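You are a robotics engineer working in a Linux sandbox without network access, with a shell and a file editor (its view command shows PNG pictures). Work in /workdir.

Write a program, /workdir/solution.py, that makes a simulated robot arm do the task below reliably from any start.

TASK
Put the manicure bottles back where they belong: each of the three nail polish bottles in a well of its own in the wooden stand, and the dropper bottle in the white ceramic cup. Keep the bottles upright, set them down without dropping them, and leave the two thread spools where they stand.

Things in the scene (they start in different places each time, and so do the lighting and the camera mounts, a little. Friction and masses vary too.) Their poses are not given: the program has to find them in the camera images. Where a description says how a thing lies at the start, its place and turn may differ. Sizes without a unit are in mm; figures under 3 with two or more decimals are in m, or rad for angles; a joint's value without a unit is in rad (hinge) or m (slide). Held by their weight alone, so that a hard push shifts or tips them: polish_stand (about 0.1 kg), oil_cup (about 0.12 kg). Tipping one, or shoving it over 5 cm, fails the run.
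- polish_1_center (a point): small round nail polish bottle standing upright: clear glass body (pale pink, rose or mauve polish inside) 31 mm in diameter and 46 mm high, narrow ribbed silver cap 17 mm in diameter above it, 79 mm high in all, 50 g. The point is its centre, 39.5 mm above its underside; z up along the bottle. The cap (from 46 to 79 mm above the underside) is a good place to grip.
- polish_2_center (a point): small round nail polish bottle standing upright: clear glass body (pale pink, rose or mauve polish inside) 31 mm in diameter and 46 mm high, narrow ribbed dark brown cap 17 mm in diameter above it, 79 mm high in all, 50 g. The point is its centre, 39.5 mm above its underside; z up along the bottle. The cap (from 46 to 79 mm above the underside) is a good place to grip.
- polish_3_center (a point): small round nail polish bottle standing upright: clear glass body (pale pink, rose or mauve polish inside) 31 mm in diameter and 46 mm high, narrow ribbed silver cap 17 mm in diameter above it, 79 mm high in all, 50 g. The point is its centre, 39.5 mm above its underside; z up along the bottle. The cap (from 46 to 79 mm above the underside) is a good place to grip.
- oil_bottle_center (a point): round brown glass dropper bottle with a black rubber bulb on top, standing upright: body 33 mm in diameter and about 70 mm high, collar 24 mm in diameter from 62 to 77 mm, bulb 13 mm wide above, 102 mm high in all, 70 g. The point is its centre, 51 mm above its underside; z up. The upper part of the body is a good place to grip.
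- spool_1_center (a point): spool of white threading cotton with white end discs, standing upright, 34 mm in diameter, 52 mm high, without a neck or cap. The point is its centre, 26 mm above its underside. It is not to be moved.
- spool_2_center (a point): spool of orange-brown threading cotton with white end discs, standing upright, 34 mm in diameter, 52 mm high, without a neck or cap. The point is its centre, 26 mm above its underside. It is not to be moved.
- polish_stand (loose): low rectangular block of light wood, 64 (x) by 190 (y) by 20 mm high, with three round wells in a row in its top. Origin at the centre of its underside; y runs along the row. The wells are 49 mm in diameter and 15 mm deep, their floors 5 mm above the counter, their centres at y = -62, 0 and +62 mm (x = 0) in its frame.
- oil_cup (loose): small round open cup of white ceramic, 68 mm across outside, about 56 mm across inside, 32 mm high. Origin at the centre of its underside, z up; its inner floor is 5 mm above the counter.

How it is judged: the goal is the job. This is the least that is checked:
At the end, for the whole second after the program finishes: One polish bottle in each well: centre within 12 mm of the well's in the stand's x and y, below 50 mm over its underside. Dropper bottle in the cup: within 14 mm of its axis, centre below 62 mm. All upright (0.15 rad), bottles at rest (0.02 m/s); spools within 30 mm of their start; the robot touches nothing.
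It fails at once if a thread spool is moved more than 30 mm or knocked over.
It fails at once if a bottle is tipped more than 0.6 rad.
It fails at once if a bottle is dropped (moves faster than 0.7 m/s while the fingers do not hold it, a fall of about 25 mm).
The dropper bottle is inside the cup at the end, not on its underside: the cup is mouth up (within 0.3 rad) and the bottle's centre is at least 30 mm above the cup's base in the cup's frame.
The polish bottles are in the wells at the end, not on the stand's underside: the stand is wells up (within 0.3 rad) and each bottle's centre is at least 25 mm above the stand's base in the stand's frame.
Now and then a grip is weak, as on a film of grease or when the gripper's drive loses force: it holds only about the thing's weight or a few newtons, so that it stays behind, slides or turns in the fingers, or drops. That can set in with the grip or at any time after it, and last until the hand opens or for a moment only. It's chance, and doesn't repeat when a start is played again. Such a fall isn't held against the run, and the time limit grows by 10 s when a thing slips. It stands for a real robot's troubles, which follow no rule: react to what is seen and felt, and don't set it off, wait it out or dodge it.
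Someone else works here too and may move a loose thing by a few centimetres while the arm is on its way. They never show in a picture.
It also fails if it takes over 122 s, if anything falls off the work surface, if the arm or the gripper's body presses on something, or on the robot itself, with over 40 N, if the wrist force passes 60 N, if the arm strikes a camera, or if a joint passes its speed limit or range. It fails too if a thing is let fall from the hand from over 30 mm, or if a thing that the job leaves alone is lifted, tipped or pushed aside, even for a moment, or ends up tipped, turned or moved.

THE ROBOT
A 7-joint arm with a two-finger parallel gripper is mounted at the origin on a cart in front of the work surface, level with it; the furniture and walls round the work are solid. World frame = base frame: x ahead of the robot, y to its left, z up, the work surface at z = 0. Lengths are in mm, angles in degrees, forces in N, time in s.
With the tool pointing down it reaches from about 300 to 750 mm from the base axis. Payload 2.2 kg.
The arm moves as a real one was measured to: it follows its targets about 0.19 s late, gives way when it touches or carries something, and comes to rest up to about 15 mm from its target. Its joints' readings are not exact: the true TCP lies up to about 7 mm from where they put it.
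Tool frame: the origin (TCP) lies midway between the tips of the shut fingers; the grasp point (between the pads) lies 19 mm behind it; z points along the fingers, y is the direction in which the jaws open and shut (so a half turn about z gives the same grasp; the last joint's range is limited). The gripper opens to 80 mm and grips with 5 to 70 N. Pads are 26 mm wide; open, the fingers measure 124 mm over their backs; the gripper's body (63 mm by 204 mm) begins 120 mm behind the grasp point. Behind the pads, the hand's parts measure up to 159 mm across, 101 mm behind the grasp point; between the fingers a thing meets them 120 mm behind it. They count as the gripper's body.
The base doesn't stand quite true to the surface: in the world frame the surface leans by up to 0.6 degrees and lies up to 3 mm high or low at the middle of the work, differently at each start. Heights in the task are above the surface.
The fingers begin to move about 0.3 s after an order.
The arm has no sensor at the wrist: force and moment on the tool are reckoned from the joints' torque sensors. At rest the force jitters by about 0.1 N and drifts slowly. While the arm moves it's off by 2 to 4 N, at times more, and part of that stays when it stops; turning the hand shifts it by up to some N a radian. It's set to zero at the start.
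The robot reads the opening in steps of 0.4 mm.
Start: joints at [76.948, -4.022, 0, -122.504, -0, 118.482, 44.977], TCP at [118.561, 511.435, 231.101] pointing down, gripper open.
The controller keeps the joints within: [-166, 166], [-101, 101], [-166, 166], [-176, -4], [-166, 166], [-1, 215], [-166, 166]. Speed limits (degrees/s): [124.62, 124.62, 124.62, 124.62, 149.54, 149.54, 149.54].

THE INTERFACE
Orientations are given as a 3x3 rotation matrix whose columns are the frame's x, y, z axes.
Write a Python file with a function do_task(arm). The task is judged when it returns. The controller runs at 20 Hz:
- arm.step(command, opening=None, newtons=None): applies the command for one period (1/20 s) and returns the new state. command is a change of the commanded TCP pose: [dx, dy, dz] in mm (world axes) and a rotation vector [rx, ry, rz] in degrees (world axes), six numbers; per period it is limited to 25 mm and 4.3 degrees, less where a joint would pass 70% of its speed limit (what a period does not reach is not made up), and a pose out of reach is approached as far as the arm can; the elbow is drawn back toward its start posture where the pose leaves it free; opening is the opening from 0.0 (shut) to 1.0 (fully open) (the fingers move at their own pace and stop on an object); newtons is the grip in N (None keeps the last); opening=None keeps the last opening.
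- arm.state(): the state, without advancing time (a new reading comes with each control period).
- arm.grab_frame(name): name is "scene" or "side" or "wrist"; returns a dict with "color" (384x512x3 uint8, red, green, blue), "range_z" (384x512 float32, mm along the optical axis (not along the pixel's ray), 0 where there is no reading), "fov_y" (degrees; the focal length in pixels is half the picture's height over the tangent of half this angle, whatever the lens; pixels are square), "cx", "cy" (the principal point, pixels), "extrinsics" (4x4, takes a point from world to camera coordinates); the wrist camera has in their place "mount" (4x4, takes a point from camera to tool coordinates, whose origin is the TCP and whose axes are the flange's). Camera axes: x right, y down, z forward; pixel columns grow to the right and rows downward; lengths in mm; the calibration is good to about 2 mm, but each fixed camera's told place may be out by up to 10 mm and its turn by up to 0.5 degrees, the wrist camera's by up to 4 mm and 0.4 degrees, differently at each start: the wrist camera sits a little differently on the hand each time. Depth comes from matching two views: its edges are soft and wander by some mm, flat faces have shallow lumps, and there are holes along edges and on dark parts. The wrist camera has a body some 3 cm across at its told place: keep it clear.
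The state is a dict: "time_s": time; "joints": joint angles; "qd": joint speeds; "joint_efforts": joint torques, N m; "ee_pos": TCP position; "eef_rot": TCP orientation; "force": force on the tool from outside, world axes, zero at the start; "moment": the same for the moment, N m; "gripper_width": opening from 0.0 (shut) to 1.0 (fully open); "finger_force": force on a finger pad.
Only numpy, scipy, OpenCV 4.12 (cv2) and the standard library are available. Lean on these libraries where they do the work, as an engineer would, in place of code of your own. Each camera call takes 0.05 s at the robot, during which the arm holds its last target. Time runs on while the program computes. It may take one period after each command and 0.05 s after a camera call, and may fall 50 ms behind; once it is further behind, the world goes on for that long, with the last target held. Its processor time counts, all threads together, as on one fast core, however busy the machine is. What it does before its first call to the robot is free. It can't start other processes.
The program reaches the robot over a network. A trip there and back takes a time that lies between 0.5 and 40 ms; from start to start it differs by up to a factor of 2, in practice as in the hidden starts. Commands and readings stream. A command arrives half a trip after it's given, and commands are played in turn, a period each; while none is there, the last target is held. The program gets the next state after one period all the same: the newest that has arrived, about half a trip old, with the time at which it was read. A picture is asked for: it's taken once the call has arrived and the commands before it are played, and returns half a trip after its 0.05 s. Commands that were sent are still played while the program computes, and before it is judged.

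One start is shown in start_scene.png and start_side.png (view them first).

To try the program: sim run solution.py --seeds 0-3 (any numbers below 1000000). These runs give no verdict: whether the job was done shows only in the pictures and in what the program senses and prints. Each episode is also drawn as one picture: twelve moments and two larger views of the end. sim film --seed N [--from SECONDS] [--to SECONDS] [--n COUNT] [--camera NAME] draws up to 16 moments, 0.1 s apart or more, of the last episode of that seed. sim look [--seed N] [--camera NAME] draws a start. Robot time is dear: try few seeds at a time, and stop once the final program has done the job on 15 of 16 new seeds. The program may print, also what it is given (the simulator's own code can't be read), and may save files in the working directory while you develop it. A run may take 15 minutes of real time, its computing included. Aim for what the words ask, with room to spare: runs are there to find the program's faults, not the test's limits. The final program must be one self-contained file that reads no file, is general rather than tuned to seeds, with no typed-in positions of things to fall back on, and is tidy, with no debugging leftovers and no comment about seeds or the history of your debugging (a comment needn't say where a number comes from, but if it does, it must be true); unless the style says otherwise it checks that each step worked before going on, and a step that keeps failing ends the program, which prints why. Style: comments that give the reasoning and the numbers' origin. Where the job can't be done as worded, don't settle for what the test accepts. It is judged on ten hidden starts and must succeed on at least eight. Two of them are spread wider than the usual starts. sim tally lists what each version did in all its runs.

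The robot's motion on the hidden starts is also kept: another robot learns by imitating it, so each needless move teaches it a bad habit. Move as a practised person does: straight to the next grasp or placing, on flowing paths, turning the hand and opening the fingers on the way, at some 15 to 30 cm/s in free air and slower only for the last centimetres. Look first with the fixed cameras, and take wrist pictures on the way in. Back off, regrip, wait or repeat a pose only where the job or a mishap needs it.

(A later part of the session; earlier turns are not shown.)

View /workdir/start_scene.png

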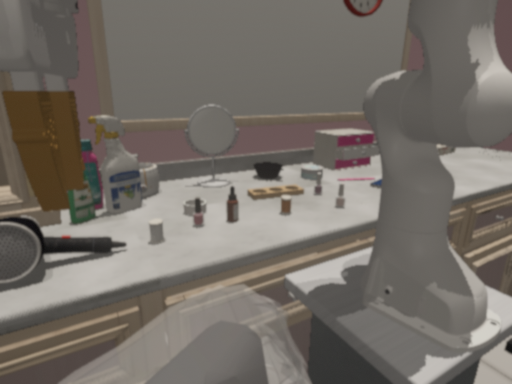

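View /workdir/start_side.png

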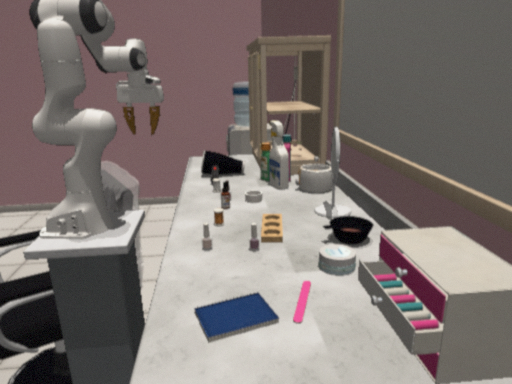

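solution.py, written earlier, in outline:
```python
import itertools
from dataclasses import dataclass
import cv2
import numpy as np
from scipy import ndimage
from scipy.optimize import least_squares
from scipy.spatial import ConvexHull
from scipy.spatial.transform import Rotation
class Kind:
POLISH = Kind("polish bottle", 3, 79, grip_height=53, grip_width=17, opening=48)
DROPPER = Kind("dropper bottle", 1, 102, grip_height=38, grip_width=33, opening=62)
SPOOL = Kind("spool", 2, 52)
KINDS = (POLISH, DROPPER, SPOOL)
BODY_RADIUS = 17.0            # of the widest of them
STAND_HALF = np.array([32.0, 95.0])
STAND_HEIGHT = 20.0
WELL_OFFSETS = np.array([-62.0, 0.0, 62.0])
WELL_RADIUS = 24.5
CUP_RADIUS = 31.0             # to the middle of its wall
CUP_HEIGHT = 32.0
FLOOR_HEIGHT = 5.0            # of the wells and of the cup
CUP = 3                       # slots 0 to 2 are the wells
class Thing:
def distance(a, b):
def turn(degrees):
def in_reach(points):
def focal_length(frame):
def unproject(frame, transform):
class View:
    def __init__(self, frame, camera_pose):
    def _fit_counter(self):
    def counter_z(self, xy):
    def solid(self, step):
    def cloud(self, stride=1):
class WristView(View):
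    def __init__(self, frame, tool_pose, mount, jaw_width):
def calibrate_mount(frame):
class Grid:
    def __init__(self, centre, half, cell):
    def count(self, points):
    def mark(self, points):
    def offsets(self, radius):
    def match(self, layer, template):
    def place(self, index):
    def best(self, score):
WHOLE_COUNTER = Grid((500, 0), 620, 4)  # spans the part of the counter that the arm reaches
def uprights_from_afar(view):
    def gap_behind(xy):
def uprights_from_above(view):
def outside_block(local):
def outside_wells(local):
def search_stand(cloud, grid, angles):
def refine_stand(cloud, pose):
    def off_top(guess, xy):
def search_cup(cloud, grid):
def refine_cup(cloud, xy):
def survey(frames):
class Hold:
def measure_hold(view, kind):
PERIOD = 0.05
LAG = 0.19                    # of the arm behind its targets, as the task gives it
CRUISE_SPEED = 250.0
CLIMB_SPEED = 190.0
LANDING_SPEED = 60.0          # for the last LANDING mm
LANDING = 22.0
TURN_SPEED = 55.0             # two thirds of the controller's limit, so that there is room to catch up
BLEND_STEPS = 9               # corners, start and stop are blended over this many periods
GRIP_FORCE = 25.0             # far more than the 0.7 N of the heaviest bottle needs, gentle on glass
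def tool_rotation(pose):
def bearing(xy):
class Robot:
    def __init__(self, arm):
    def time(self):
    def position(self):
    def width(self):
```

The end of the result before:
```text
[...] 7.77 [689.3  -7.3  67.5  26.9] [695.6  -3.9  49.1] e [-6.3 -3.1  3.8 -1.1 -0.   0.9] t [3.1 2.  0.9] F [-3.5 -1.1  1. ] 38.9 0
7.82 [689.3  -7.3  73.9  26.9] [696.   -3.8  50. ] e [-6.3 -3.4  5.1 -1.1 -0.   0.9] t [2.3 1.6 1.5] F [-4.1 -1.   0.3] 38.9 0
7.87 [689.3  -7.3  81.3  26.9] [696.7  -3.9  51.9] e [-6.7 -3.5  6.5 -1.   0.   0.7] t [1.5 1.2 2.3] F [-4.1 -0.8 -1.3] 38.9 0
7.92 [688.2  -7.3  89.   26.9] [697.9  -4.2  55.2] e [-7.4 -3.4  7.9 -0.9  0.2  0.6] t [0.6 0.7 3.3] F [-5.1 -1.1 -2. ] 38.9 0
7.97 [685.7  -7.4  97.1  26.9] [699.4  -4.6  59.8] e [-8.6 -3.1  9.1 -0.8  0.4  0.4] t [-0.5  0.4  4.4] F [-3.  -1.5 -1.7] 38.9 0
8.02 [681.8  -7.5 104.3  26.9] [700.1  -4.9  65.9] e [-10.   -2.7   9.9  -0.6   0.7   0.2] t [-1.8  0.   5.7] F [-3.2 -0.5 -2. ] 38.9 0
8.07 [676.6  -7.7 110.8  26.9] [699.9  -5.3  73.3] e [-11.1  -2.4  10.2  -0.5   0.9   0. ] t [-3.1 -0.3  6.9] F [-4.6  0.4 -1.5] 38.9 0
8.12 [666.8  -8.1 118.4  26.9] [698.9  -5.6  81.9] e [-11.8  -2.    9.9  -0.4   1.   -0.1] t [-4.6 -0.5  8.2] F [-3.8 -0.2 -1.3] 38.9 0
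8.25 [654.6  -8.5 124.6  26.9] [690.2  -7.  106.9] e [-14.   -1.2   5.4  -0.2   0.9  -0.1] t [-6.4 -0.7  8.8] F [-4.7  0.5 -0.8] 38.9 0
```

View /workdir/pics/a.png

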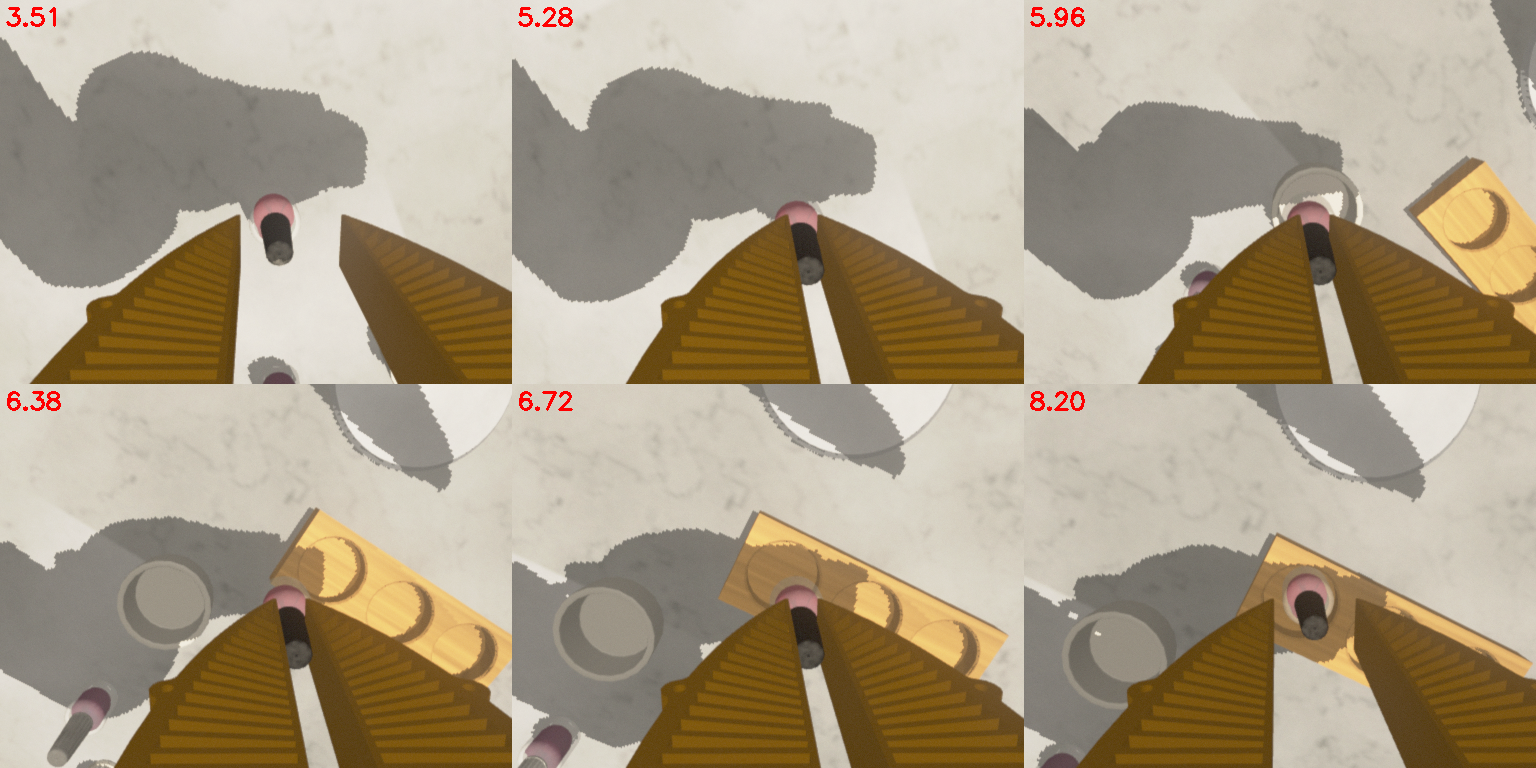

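```bash
cd /workdir; cat > ident.py <<'E'
import numpy as np,pickle,cv2
from scipy.spatial.transform import Rotation as Ro
from scipy.optimize import least_squares
np.set_printoptions(precision=3,suppress=True,linewidth=200)
DH=[(0,333,0),(0,0,-90),(0,316,90),(82.5,0,90),(-82.5,384,-90),(0,0,90),(88,0,90)]
def fk(q,L=0):
    T=np.eye(4);ax=[];o=[]
    for (a,d,al),t in zip(DH,np.radians(q)):
        ca,sa=np.cos(np.radians(al)),np.sin(np.radians(al));c,s=np.cos(t),np.sin(t)
        T=T@np.array([[c,-s,0,a],[s*ca,c*ca,-sa,-d*sa],[s*sa,c*sa,ca,d*ca],[0,0,0,1]]);ax.append(T[:3,2]);o.append(T[:3,3])
    p=T[:3,3]+L*T[:3,2];ax=np.array(ax)
    return p,T[:3,:3]@Ro.from_euler('z',-45,degrees=True).as_matrix(),np.vstack([np.radians(np.cross(ax,p-np.array(o))).T,ax.T])
Q0=np.array([76.948,-4.022,0,-122.504,0,118.482,44.977]);L=fk(Q0)[0][2]-231.101
def ik(q,p,R,null):
    q=q.copy()
    for i in range(3):
        x,r,J=fk(q,L);Ji=np.linalg.pinv(J)
        q+=Ji@np.r_[p-x,Ro.from_matrix(R@r.T).as_rotvec(degrees=True)]
        if i==0:q+=(np.eye(7)-Ji@J)@(Q0-q)*null
    return q
def load(n):
    if n=='m0': return [x for x in pickle.load(open('data/m0.pkl','rb'))[0] if x[2]['time_s']<17.4]
    o=[]
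    for p,e,t,s,*r in pickle.load(open(f'data/{n}.pkl','rb'))['steps']:
        c=t+.3*e
        o.append((*r,s) if r else (p[:3]+c[:3],(Ro.from_rotvec(c[3:],degrees=True)*Ro.from_euler('ZXY',[p[3],180,p[4]],degrees=True)).as_matrix(),s))
    return o
def prep(n,null):
    lg=load(n);q=Q0;qc=[]
    for p,R,s in lg: q=ik(q,p,R,null);qc.append(q)
    return np.array([s['time_s'] for *_,s in lg]),np.array(qc),np.array([s['joints'] for *_,s in lg]),np.array([s['qd'] for *_,s in lg])
if __name__=='__main__':
    print(L,fk(Q0,L)[:2]); s=load('R1')[100][2];print(fk(s['joints'],L)[0]-s['ee_pos'])
    for null in(0,.01,.02,.05,.1):
        t,qc,q,qd=prep('m0',null);print(null,np.sqrt(((qc-q)**2).mean(0)),qc[[60,130,300],2],q[[60,130,300],2])
    ims=[]
    for n in('m0','R1'):
        lg=load(n);E=[]
        for p,R,s in lg:E.append(ik(s['joints'],p,R,0)-s['joints'])
        E=np.array(E);t=np.array([s['time_s'] for *_,s in lg]);qd=np.array([s['qd'] for *_,s in lg])
        im=np.full((1400,900,3),255,'uint8')
        for j in range(7):
            a=np.gradient(qd[:,j],t);A=np.c_[qd[:,j],a,np.tanh(qd[:,j]/.7),np.ones(len(t))];m=abs(qd[:,j])>.7
            k=np.linalg.lstsq(A[m],E[m,j],rcond=None)[0];print(n,j+1,k,(A@k-E[:,j])[m].std())
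            for y,c in((E[:,j]-A[:,:2]@k[:2],(0,0,255)),(qd[:,j]/20,(255,0,0)),(t*0,(0,0,0))):
                cv2.polylines(im,[np.c_[t/t[-1]*900,j*200+100-y*60].astype('int32')],False,c)
        ims.append(im)
    cv2.imwrite('pics/a.png',np.hstack(ims))
E
python3 ident.py
```

View /workdir/pics/a.png

```text
312.2991003250188 (array([118.563, 511.436, 231.101]), array([[ 0.225,  0.974,  0.   ],
       [ 0.974, -0.225, -0.   ],
       [ 0.   ,  0.   , -1.   ]]))
[-0.    -0.     0.001]
0 [18.971  2.746 20.593  3.35   6.092  2.084  5.617] [-22.309 -22.512 -45.063] [-13.846  -4.548 -11.03 ]
0.01 [18.851  2.735 20.44   3.35   5.97   2.078  5.555] [-22.256 -22.311 -45.573] [-13.846  -4.548 -11.03 ]
0.02 [18.958  2.729 20.536  3.349  5.934  2.075  5.541] [-22.223 -22.214 -46.289] [-13.846  -4.548 -11.03 ]
0.05 [19.187  2.717 20.758  3.348  5.909  2.07   5.536] [-22.182 -22.104 -47.189] [-13.846  -4.548 -11.03 ]
0.1 [19.294  2.708 20.865  3.348  5.903  2.068  5.538] [-22.174 -22.059 -47.378] [-13.846  -4.548 -11.03 ]
m0 1 [ 0.193  0.021 -0.053  0.18 ] 0.4661655952865327
m0 2 [ 0.265  0.035  1.008 -0.526] 0.7242799160418569
m0 3 [ 0.194  0.011 -0.007 -0.416] 0.3088001479304415
m0 4 [ 0.288  0.029  1.084 -0.174] 0.8552325138351499
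m0 5 [0.132 0.016 1.669 0.117] 0.193506549566232
m0 6 [ 0.178  0.021  1.684 -0.123] 0.38923922968804436
m0 7 [ 0.205  0.02   1.489 -0.227] 0.3291817050776642
R1 1 [ 0.159  0.011 -3.845 -3.724] 0.46914557990540484
R1 2 [ 0.29   0.035  0.728 -0.338] 0.9808719790540217
R1 3 [ 0.155  0.008  0.546 -0.767] 0.4584307129186722
R1 4 [ 0.295  0.031  0.938 -0.004] 1.2556168890708375
R1 5 [0.207 0.011 1.623 0.599] 0.4184337628358738
R1 6 [ 0.197  0.019  1.367 -0.071] 0.9212541271857962
R1 7 [ 0.164  0.01   1.703 -0.351] 0.6843342670594312
```

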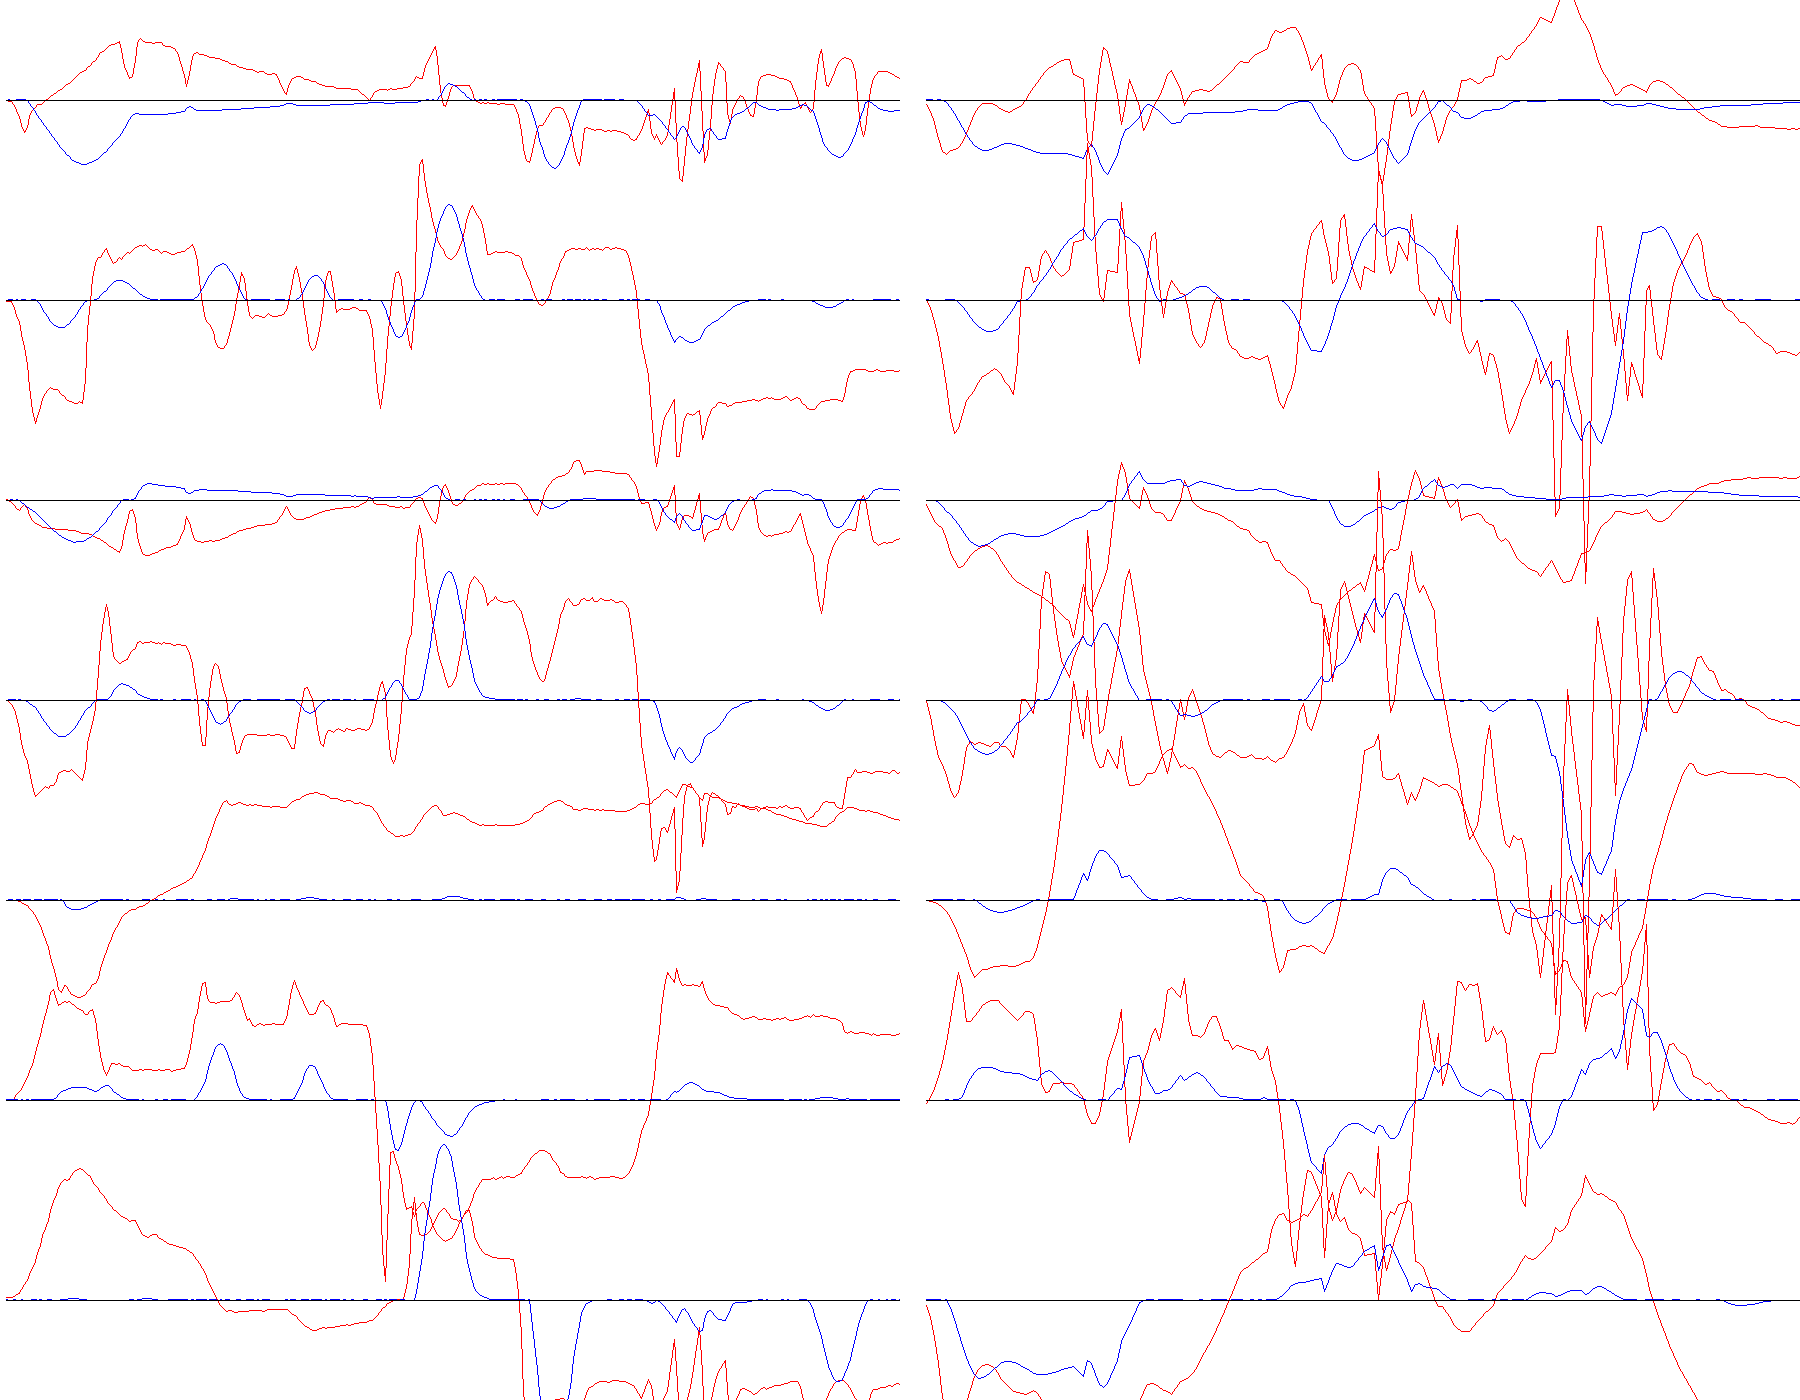

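```bash
cd /workdir; sed -i 's/@(Q0-q)\*null/@(np.eye(7)[2]*-q[2])*null/' ident.py; cat > id2.py <<'E'
from ident import *
for null in(.03,.04,.05,.06,.1):
    t,qc,q,qd=prep('m0',null);print(null,qc[[60,130,300],2],q[[60,130,300],2])
D=[prep(n,.05) for n in('m0','R0','R1')]
DT=1/120
def sim(P,t,qc,q):
    d,b,m,f,o,fl=P.reshape(6,7);T=np.arange(0,t[-1]+DT,DT)
    tt=np.c_[t-.0499,t].ravel();U=np.stack([np.interp(T-d[j],tt,np.c_[np.r_[Q0[j],qc[:-1,j]],qc[:,j]].ravel()) for j in range(7)],1)
    x=q[0].copy();v=np.zeros(7);X=[];uf=Q0.copy()
    for u in U:
        X.append(x);uf=uf+(u-uf)*DT/(DT+fl);w=m*v/DT+uf-x+o;v=np.sign(w)*np.maximum(abs(w)-f,0)/(m/DT+b);x=x+v*DT
    X=np.array(X);return np.stack([np.interp(t,T,X[:,j]) for j in range(7)],1)-q
P0=np.repeat([.04,.1,.005,.6,0,.02],7)
f=lambda P:np.concatenate([sim(P,*d[:3]) for d in D]).ravel()
N=len(f(P0));S=(np.arange(N)[:,None]%7==np.arange(42)%7)
r=least_squares(f,P0,jac_sparsity=S,bounds=(np.repeat([-.03,.01,1e-5,0,-1,0],7),np.repeat([.2,.5,.1,4,1,.3],7)),x_scale=np.repeat([.04,.1,.005,.6,.3,.03],7),diff_step=1e-3,max_nfev=60,loss='soft_l1',f_scale=.1)
print(np.array2string(r.x.reshape(6,7),precision=4));[print(sim(r.x,*d[:3]).std(0)) for d in D];np.save('data/P.npy',r.x)
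E
python3 id2.py
```

```text
0.03 [-13.28   -4.687 -13.205] [-13.846  -4.548 -11.03 ]
0.04 [-11.192  -2.773 -11.088] [-13.846  -4.548 -11.03 ]
0.05 [-9.441 -1.639 -9.607] [-13.846  -4.548 -11.03 ]
0.06 [-7.973 -0.968 -8.491] [-13.846  -4.548 -11.03 ]
0.1 [-4.098 -0.117 -5.882] [-13.846  -4.548 -11.03 ]
[[-0.006   0.1512 -0.03    0.1114  0.0031  0.0757  0.0067]
 [ 0.1711  0.1371  0.1583  0.1782  0.1769  0.1381  0.1964]
 [ 0.004   0.0047  0.0509  0.0034  0.0393  0.0102  0.0192]
 [ 0.9962  1.0364  0.9415  1.3952  1.3823  1.3696  1.499 ]
 [ 1.      0.6161 -1.      0.0218 -0.0812  0.0598 -0.2111]
 [ 0.0041  0.0023  0.      0.0002  0.0022  0.0021  0.0008]]
[0.872 0.451 0.787 0.527 0.186 0.3   0.244]
[0.463 0.542 0.523 0.487 0.178 0.451 0.241]
[0.687 0.481 0.752 0.724 0.503 0.618 0.374]
```

```bash
cd /workdir; cat > id3.py <<'E'
from ident import *
MS=[4.97,.647,3.23,3.59,1.226,1.667,1.7]
COM=np.array([[0,0,-.048],[0,-.029,0],[.028,.039,-.067],[-.053,.104,.027],[-.012,.041,-.038],[.06,-.014,-.01],[.005,0,.12]]);IN=[.01,.015,.025,.025,.02,.004,.008]
def mass(q):
    T=np.eye(4);ax=[];o=[];M=np.zeros((7,7))
    for i,((a,d,al),t) in enumerate(zip(DH,np.radians(q))):
        a/=1e3;d/=1e3;ca,sa=np.cos(np.radians(al)),np.sin(np.radians(al));c,s=np.cos(t),np.sin(t)
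        T=T@np.array([[c,-s,0,a],[s*ca,c*ca,-sa,-d*sa],[s*sa,c*sa,ca,d*ca],[0,0,0,1]]);ax.append(T[:3,2]);o.append(T[:3,3])
        A=np.array(ax);Jv=np.cross(A,T[:3,:3]@COM[i]+T[:3,3]-np.array(o));M[:i+1,:i+1]+=MS[i]*Jv@Jv.T+IN[i]*A@A.T
    Jv=np.cross(A,T[:3,3]+.107*T[:3,2]-np.array(o))
    return M,Jv@Jv.T,A@A.T
DT=1/120;I=np.eye(7)
# kq7 kd7 f7 off7 kx kr dx dr arm mscale filt
P0=np.r_[40,30,50,25,35,25,10,4,6,5,5,3,2,1,[.8]*7,[0]*7,400,15,37,2,.1,1,.02]
def adv(P,x,v,u,mats):
    M,Jv,Jw=mats;e=lambda k:P[:,k,None,None]
    K=P[:,:7,None]*I+e(28)*Jv+e(29)*Jw;D=P[:,7:14,None]*I+e(30)*Jv+e(31)*Jw;M=M*e(33)+e(32)*I
    A=M/DT+D;b=(M@v[...,None]/DT+K@(u-x)[...,None])[...,0]+P[:,21:28];v=v.copy()
    for it in range(3):
        for j in range(7):
            w=b[:,j]-(A[:,j]*v).sum(1)+A[:,j,j]*v[:,j];v[:,j]=np.sign(w)*np.maximum(abs(w)-P[:,14+j],0)/A[:,j,j]
    return x+v*DT,v
def pre(n,d):
    t,qc,q,qd=prep(n,.03);T=np.arange(0,t[-1]+DT,DT);tt=np.c_[t-.0499,t].ravel()
    U=np.radians(np.stack([np.interp(T-d,tt,np.c_[np.r_[Q0[j],qc[:-1,j]],qc[:,j]].ravel()) for j in range(7)],1))
    ms=[mass(a) for a in q];return t,T,U,np.radians(q),[ms[min(i,len(t)-1)] for i in np.searchsorted(t,T)],np.array([fk(a,L)[2] for a in q])
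def sim(P,d):
    t,T,U,q,ms,J=d;x=np.tile(q[0],(len(P),1));v=x*0;uf=x.copy();X=[]
    for u,m in zip(U,ms):
        X.append(x);uf=uf+(u-uf)*DT/(DT+abs(P[:,34:35]));x,v=adv(P,x,v,uf,m)
    E=np.degrees(np.array(X)[np.rint(t/DT).astype(int)]-q[:,None]);return (np.einsum('tij,tpj->pti',J,E)*[1,1,1,3,3,2])
if __name__=='__main__':
  for dl in(0.,):
    D=[pre(n,dl) for n in('m0','R0','R1')];sc=np.where(P0==0,.3,P0)
    F=lambda P:np.hstack([sim(P,d).reshape(len(P),-1) for d in D]+[(P-P0)/sc*2])
    def jac(p):
        R=F(np.vstack([p,p+np.diag(sc*.01)]));return ((R[1:]-R[0])/(sc*.01)[:,None]).T
    r=least_squares(lambda p:F(p[None])[0],P0,jac,x_scale=sc,max_nfev=25,loss='soft_l1');print(r.x);[print(sim(r.x[None],d)[0].std(0)) for d in D];np.save('data/P.npy',r.x)
E
time python3 id3.py
```

```text
[ 23.303  33.215  53.44   19.378  32.379  20.09    9.491   4.016   7.377   4.472   4.472   4.494   1.779   1.062   0.556   1.167   0.707   0.789   1.015   0.412   0.351  -0.353   0.768   0.357
  -0.283  -0.219  -0.118  -0.017 338.267  11.747  27.128   1.496   0.095   1.06    0.108]
[0.568 0.795 0.464 0.158 0.31  0.166]
[1.134 0.699 1.048 0.391 0.364 0.327]
[0.89  1.039 1.194 0.512 0.382 0.341]

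real	0m34.410s
user	0m40.862s
sys	0m0.144s
```

```bash
cd /workdir; cat > tune.py <<'E'
import os;os.environ['OPENBLAS_NUM_THREADS']='1'
from id3 import *
import solution as S,sys,types
mode=sys.argv[1];S.BLEND_STEPS=int(sys.argv[2]);S.CLIMB_SPEED=float(sys.argv[3])
PM=np.load('data/P.npy');rng=np.random.default_rng(0)
pose=np.array([118.56,511.4,231.1,77,0]);ref=[];info=[]
for i in range(14):
    g=np.array([rng.uniform(380,560),rng.uniform(-400,400),53,rng.uniform(-30,40),0]) if i%2==0 else np.array([rng.uniform(520,690),rng.uniform(-250,250),58,rng.uniform(-30,40),0])
    a=pose.copy();a[2]=max(a[2],rng.choice([120,120,165]));b=g.copy();b[2]=rng.choice([130,130,165])
    m=S.Move(types.SimpleNamespace(pose=pose),S.level_route(a,b,0),g);fs=rng.uniform(.75,1.25,7)
    for k,p in enumerate(list(m.path)+[g]*(10 if i%2==0 else 8)):
        ref.append(p);info.append((pose if k<len(m.path)/2 else g,k-len(m.path),fs,k<len(m.path)/2))
    pose=g
ref=np.array(ref);q=Q0;Q=[]
for p in ref:q=ik(q,p[:3],S.tool_rotation(p).as_matrix(),.03);Q.append(q)
Q=np.array(Q);J=np.array([fk(a,L)[2] for a in Q]);Ji=np.linalg.pinv(J);MM=[mass(a) for a in Q];R6=np.c_[ref[:,:3],0*ref[:,:2],ref[:,3]]
print('T',len(ref)*.05/14,'maxqd',abs(np.diff(Q,axis=0)).max(0)*20)
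def fkb(x):
    T=np.tile(np.eye(4),(len(x),1,1))
    for (a,d,al),t in zip(DH,x.T):
        ca,sa=np.cos(np.radians(al)),np.sin(np.radians(al));c,s=np.cos(t),np.sin(t);o=c*0
        T=T@np.array([[c,-s,o,a+o],[s*ca,c*ca,o-sa,o-d*sa],[s*sa,c*sa,o+ca,o+d*ca],[o,o,o,o+1]]).transpose(2,0,1)
    return np.c_[T[:,:3,3]+L*T[:,:3,2],np.degrees(T[:,1,2]),-np.degrees(T[:,0,2]),np.degrees(np.arctan2(T[:,1,0],T[:,0,0]))+45]
names='lag spread kp ki kd kpr kir leak f1 f2 f3 f4 f5 f6 v0 ka'.split()
X0=np.array([.21,.08,.3,1.5,0.03,.3,1.5,0,.3,.6,.3,.8,.8,.8,3,0]);SD=np.array([.03,.03,.3,1,.04,.3,1,.5,.2,.3,.2,.3,.4,.4,1.5,.003])
if mode=='pi':X0[8:14]=0;SD[8:]=0
def run(X):
    n=len(X);P=np.tile(PM,(n,1));x=np.tile(np.radians(Q0),(n,1));v=x*0;uf=x.copy();tr=np.zeros((n,6));ep=tr.copy();lat=[];ze=[];rough=0;cp=0;til=0
    kp=np.repeat(X[:,[2,5]],3,1);ki=np.repeat(X[:,[3,6]],3,1);idx=np.arange(len(ref))
    for k in idx:
        y=fkb(x);tt=k-1-(X[:,:1]+X[:,1:2]*[-1,0,1])/.05
        e=np.stack([np.interp(tt,idx,c).mean(1) for c in R6.T],1)-y
        g,ph,fs,up=info[k];tr=tr*(1-.05*abs(X[:,7:8]))+.05*ki*e
        dq=Ji[k]@(R6[k]-R6[max(k-1,0)])*20
        c=tr+kp*e+X[:,4:5]*(e-ep)*20+(np.c_[X[:,8:14],np.zeros(n)]*np.tanh(dq/abs(X[:,14:15])))@J[k].T+X[:,15:16]*400*(R6[k]-2*R6[max(k-1,0)]+R6[max(k-2,0)]);ep=e
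        c=np.clip(c,-60,60);rough=rough+((c-cp)[:,:3]**2).sum(1);cp=c
        u=np.radians(Q[k]+c@Ji[k].T);P[:,14:21]=PM[14:21]*fs
        for i in range(6):uf=uf+(u-uf)*DT/(DT+PM[34]);x,v=adv(P,x,v,uf,MM[max(k-4,0)])
        d=np.linalg.norm(y[:,:2]-g[:2],axis=1);lat.append(np.where((y[:,2]<g[2]+25)&(g[2]<100),d*(.6 if up else 1),np.nan))
        if ph>4:ze.append(y[:,2]-g[2]);til=til+(y[:,3:5]**2).sum(1)/56
    lat=np.array(lat);ze=np.array(ze);return np.c_[np.sqrt(np.nanmean(lat**2,0)),np.nanmax(lat,0),np.sqrt((ze**2).mean(0)),np.sqrt(rough/len(ref)),np.sqrt(til)]
b=X0*0;b[:8]=[.19,.08,.3,2.5,0,.3,2.5,0];b[14]=1;z=b.copy();z[2:7]=0;print('now/open',run(np.array([b,z])))
mu=X0;sd=SD
for it in range(16):
    X=mu+sd*rng.normal(size=(150,16));r=run(X);c=r@[1,.25,.4,.4,.4];el=X[np.argsort(c)[:20]];mu=el.mean(0);sd=.6*el.std(0)+.4*sd
print(sys.argv,dict(zip(names,mu.round(3).tolist())),run(mu[None]))
E
time (for a in "pi 9 190" "ff 9 190" "pi 11 150" "ff 11 150"; do python3 tune.py $a > "data/t_$a.txt" 2>&1 & done; wait); cat data/t_*
```

```text
T 3.817857142857143 maxqd [28.432 42.899 17.524 64.9   25.252 25.175 68.384]
now/open [[ 3.381  9.036  1.299  0.915  0.288]
 [ 5.63  11.988  1.769  0.     1.164]]
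['tune.py', 'ff', '11', '150'] {'lag': 0.186, 'spread': 0.107, 'kp': 0.972, 'ki': 4.027, 'kd': 0.142, 'kpr': 1.581, 'kir': 2.677, 'leak': 1.245, 'f1': -0.037, 'f2': -0.434, 'f3': 0.255, 'f4': 0.662, 'f5': 0.725, 'f6': 0.694, 'v0': 8.236, 'ka': 0.0} [[0.65  1.546 0.252 1.837 0.266]]
T 3.507142857142857 maxqd [28.433 44.084 18.118 67.427 26.214 31.886 68.37 ]
now/open [[ 3.979 10.37   0.863  1.003  0.303]
 [ 6.069 13.128  1.433  0.     1.187]]
['tune.py', 'ff', '9', '190'] {'lag': 0.184, 'spread': 0.124, 'kp': 1.241, 'ki': 3.059, 'kd': 0.167, 'kpr': 1.638, 'kir': 3.802, 'leak': 1.71, 'f1': 0.138, 'f2': -0.163, 'f3': 0.382, 'f4': 0.274, 'f5': 0.913, 'f6': 0.85, 'v0': 6.725, 'ka': 0.001} [[0.731 1.758 0.495 2.46  0.25 ]]
T 3.817857142857143 maxqd [28.432 42.899 17.524 64.9   25.252 25.175 68.384]
now/open [[ 3.381  9.036  1.299  0.915  0.288]
 [ 5.63  11.988  1.769  0.     1.164]]
['tune.py', 'pi', '11', '150'] {'lag': 0.182, 'spread': 0.123, 'kp': 1.338, 'ki': 4.517, 'kd': 0.154, 'kpr': 1.693, 'kir': 2.576, 'leak': 0.35, 'f1': 0.0, 'f2': 0.0, 'f3': 0.0, 'f4': 0.0, 'f5': 0.0, 'f6': 0.0, 'v0': 3.0, 'ka': 0.0} [[1.07  3.19  0.37  2.068 0.149]]
T 3.507142857142857 maxqd [28.433 44.084 18.118 67.427 26.214 31.886 68.37 ]
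now/open [[ 3.979 10.37   0.863  1.003  0.303]
 [ 6.069 13.128  1.433  0.     1.187]]
['tune.py', 'pi', '9', '190'] {'lag': 0.19, 'spread': 0.121, 'kp': 1.285, 'ki': 5.061, 'kd': 0.178, 'kpr': 2.043, 'kir': 2.843, 'leak': 2.051, 'f1': 0.0, 'f2': 0.0, 'f3': 0.0, 'f4': 0.0, 'f5': 0.0, 'f6': 0.0, 'v0': 3.0, 'ka': 0.0} [[0.742 2.415 0.586 2.567 0.234]]

real	0m45.813s
user	2m54.410s
sys	0m0.397s
```

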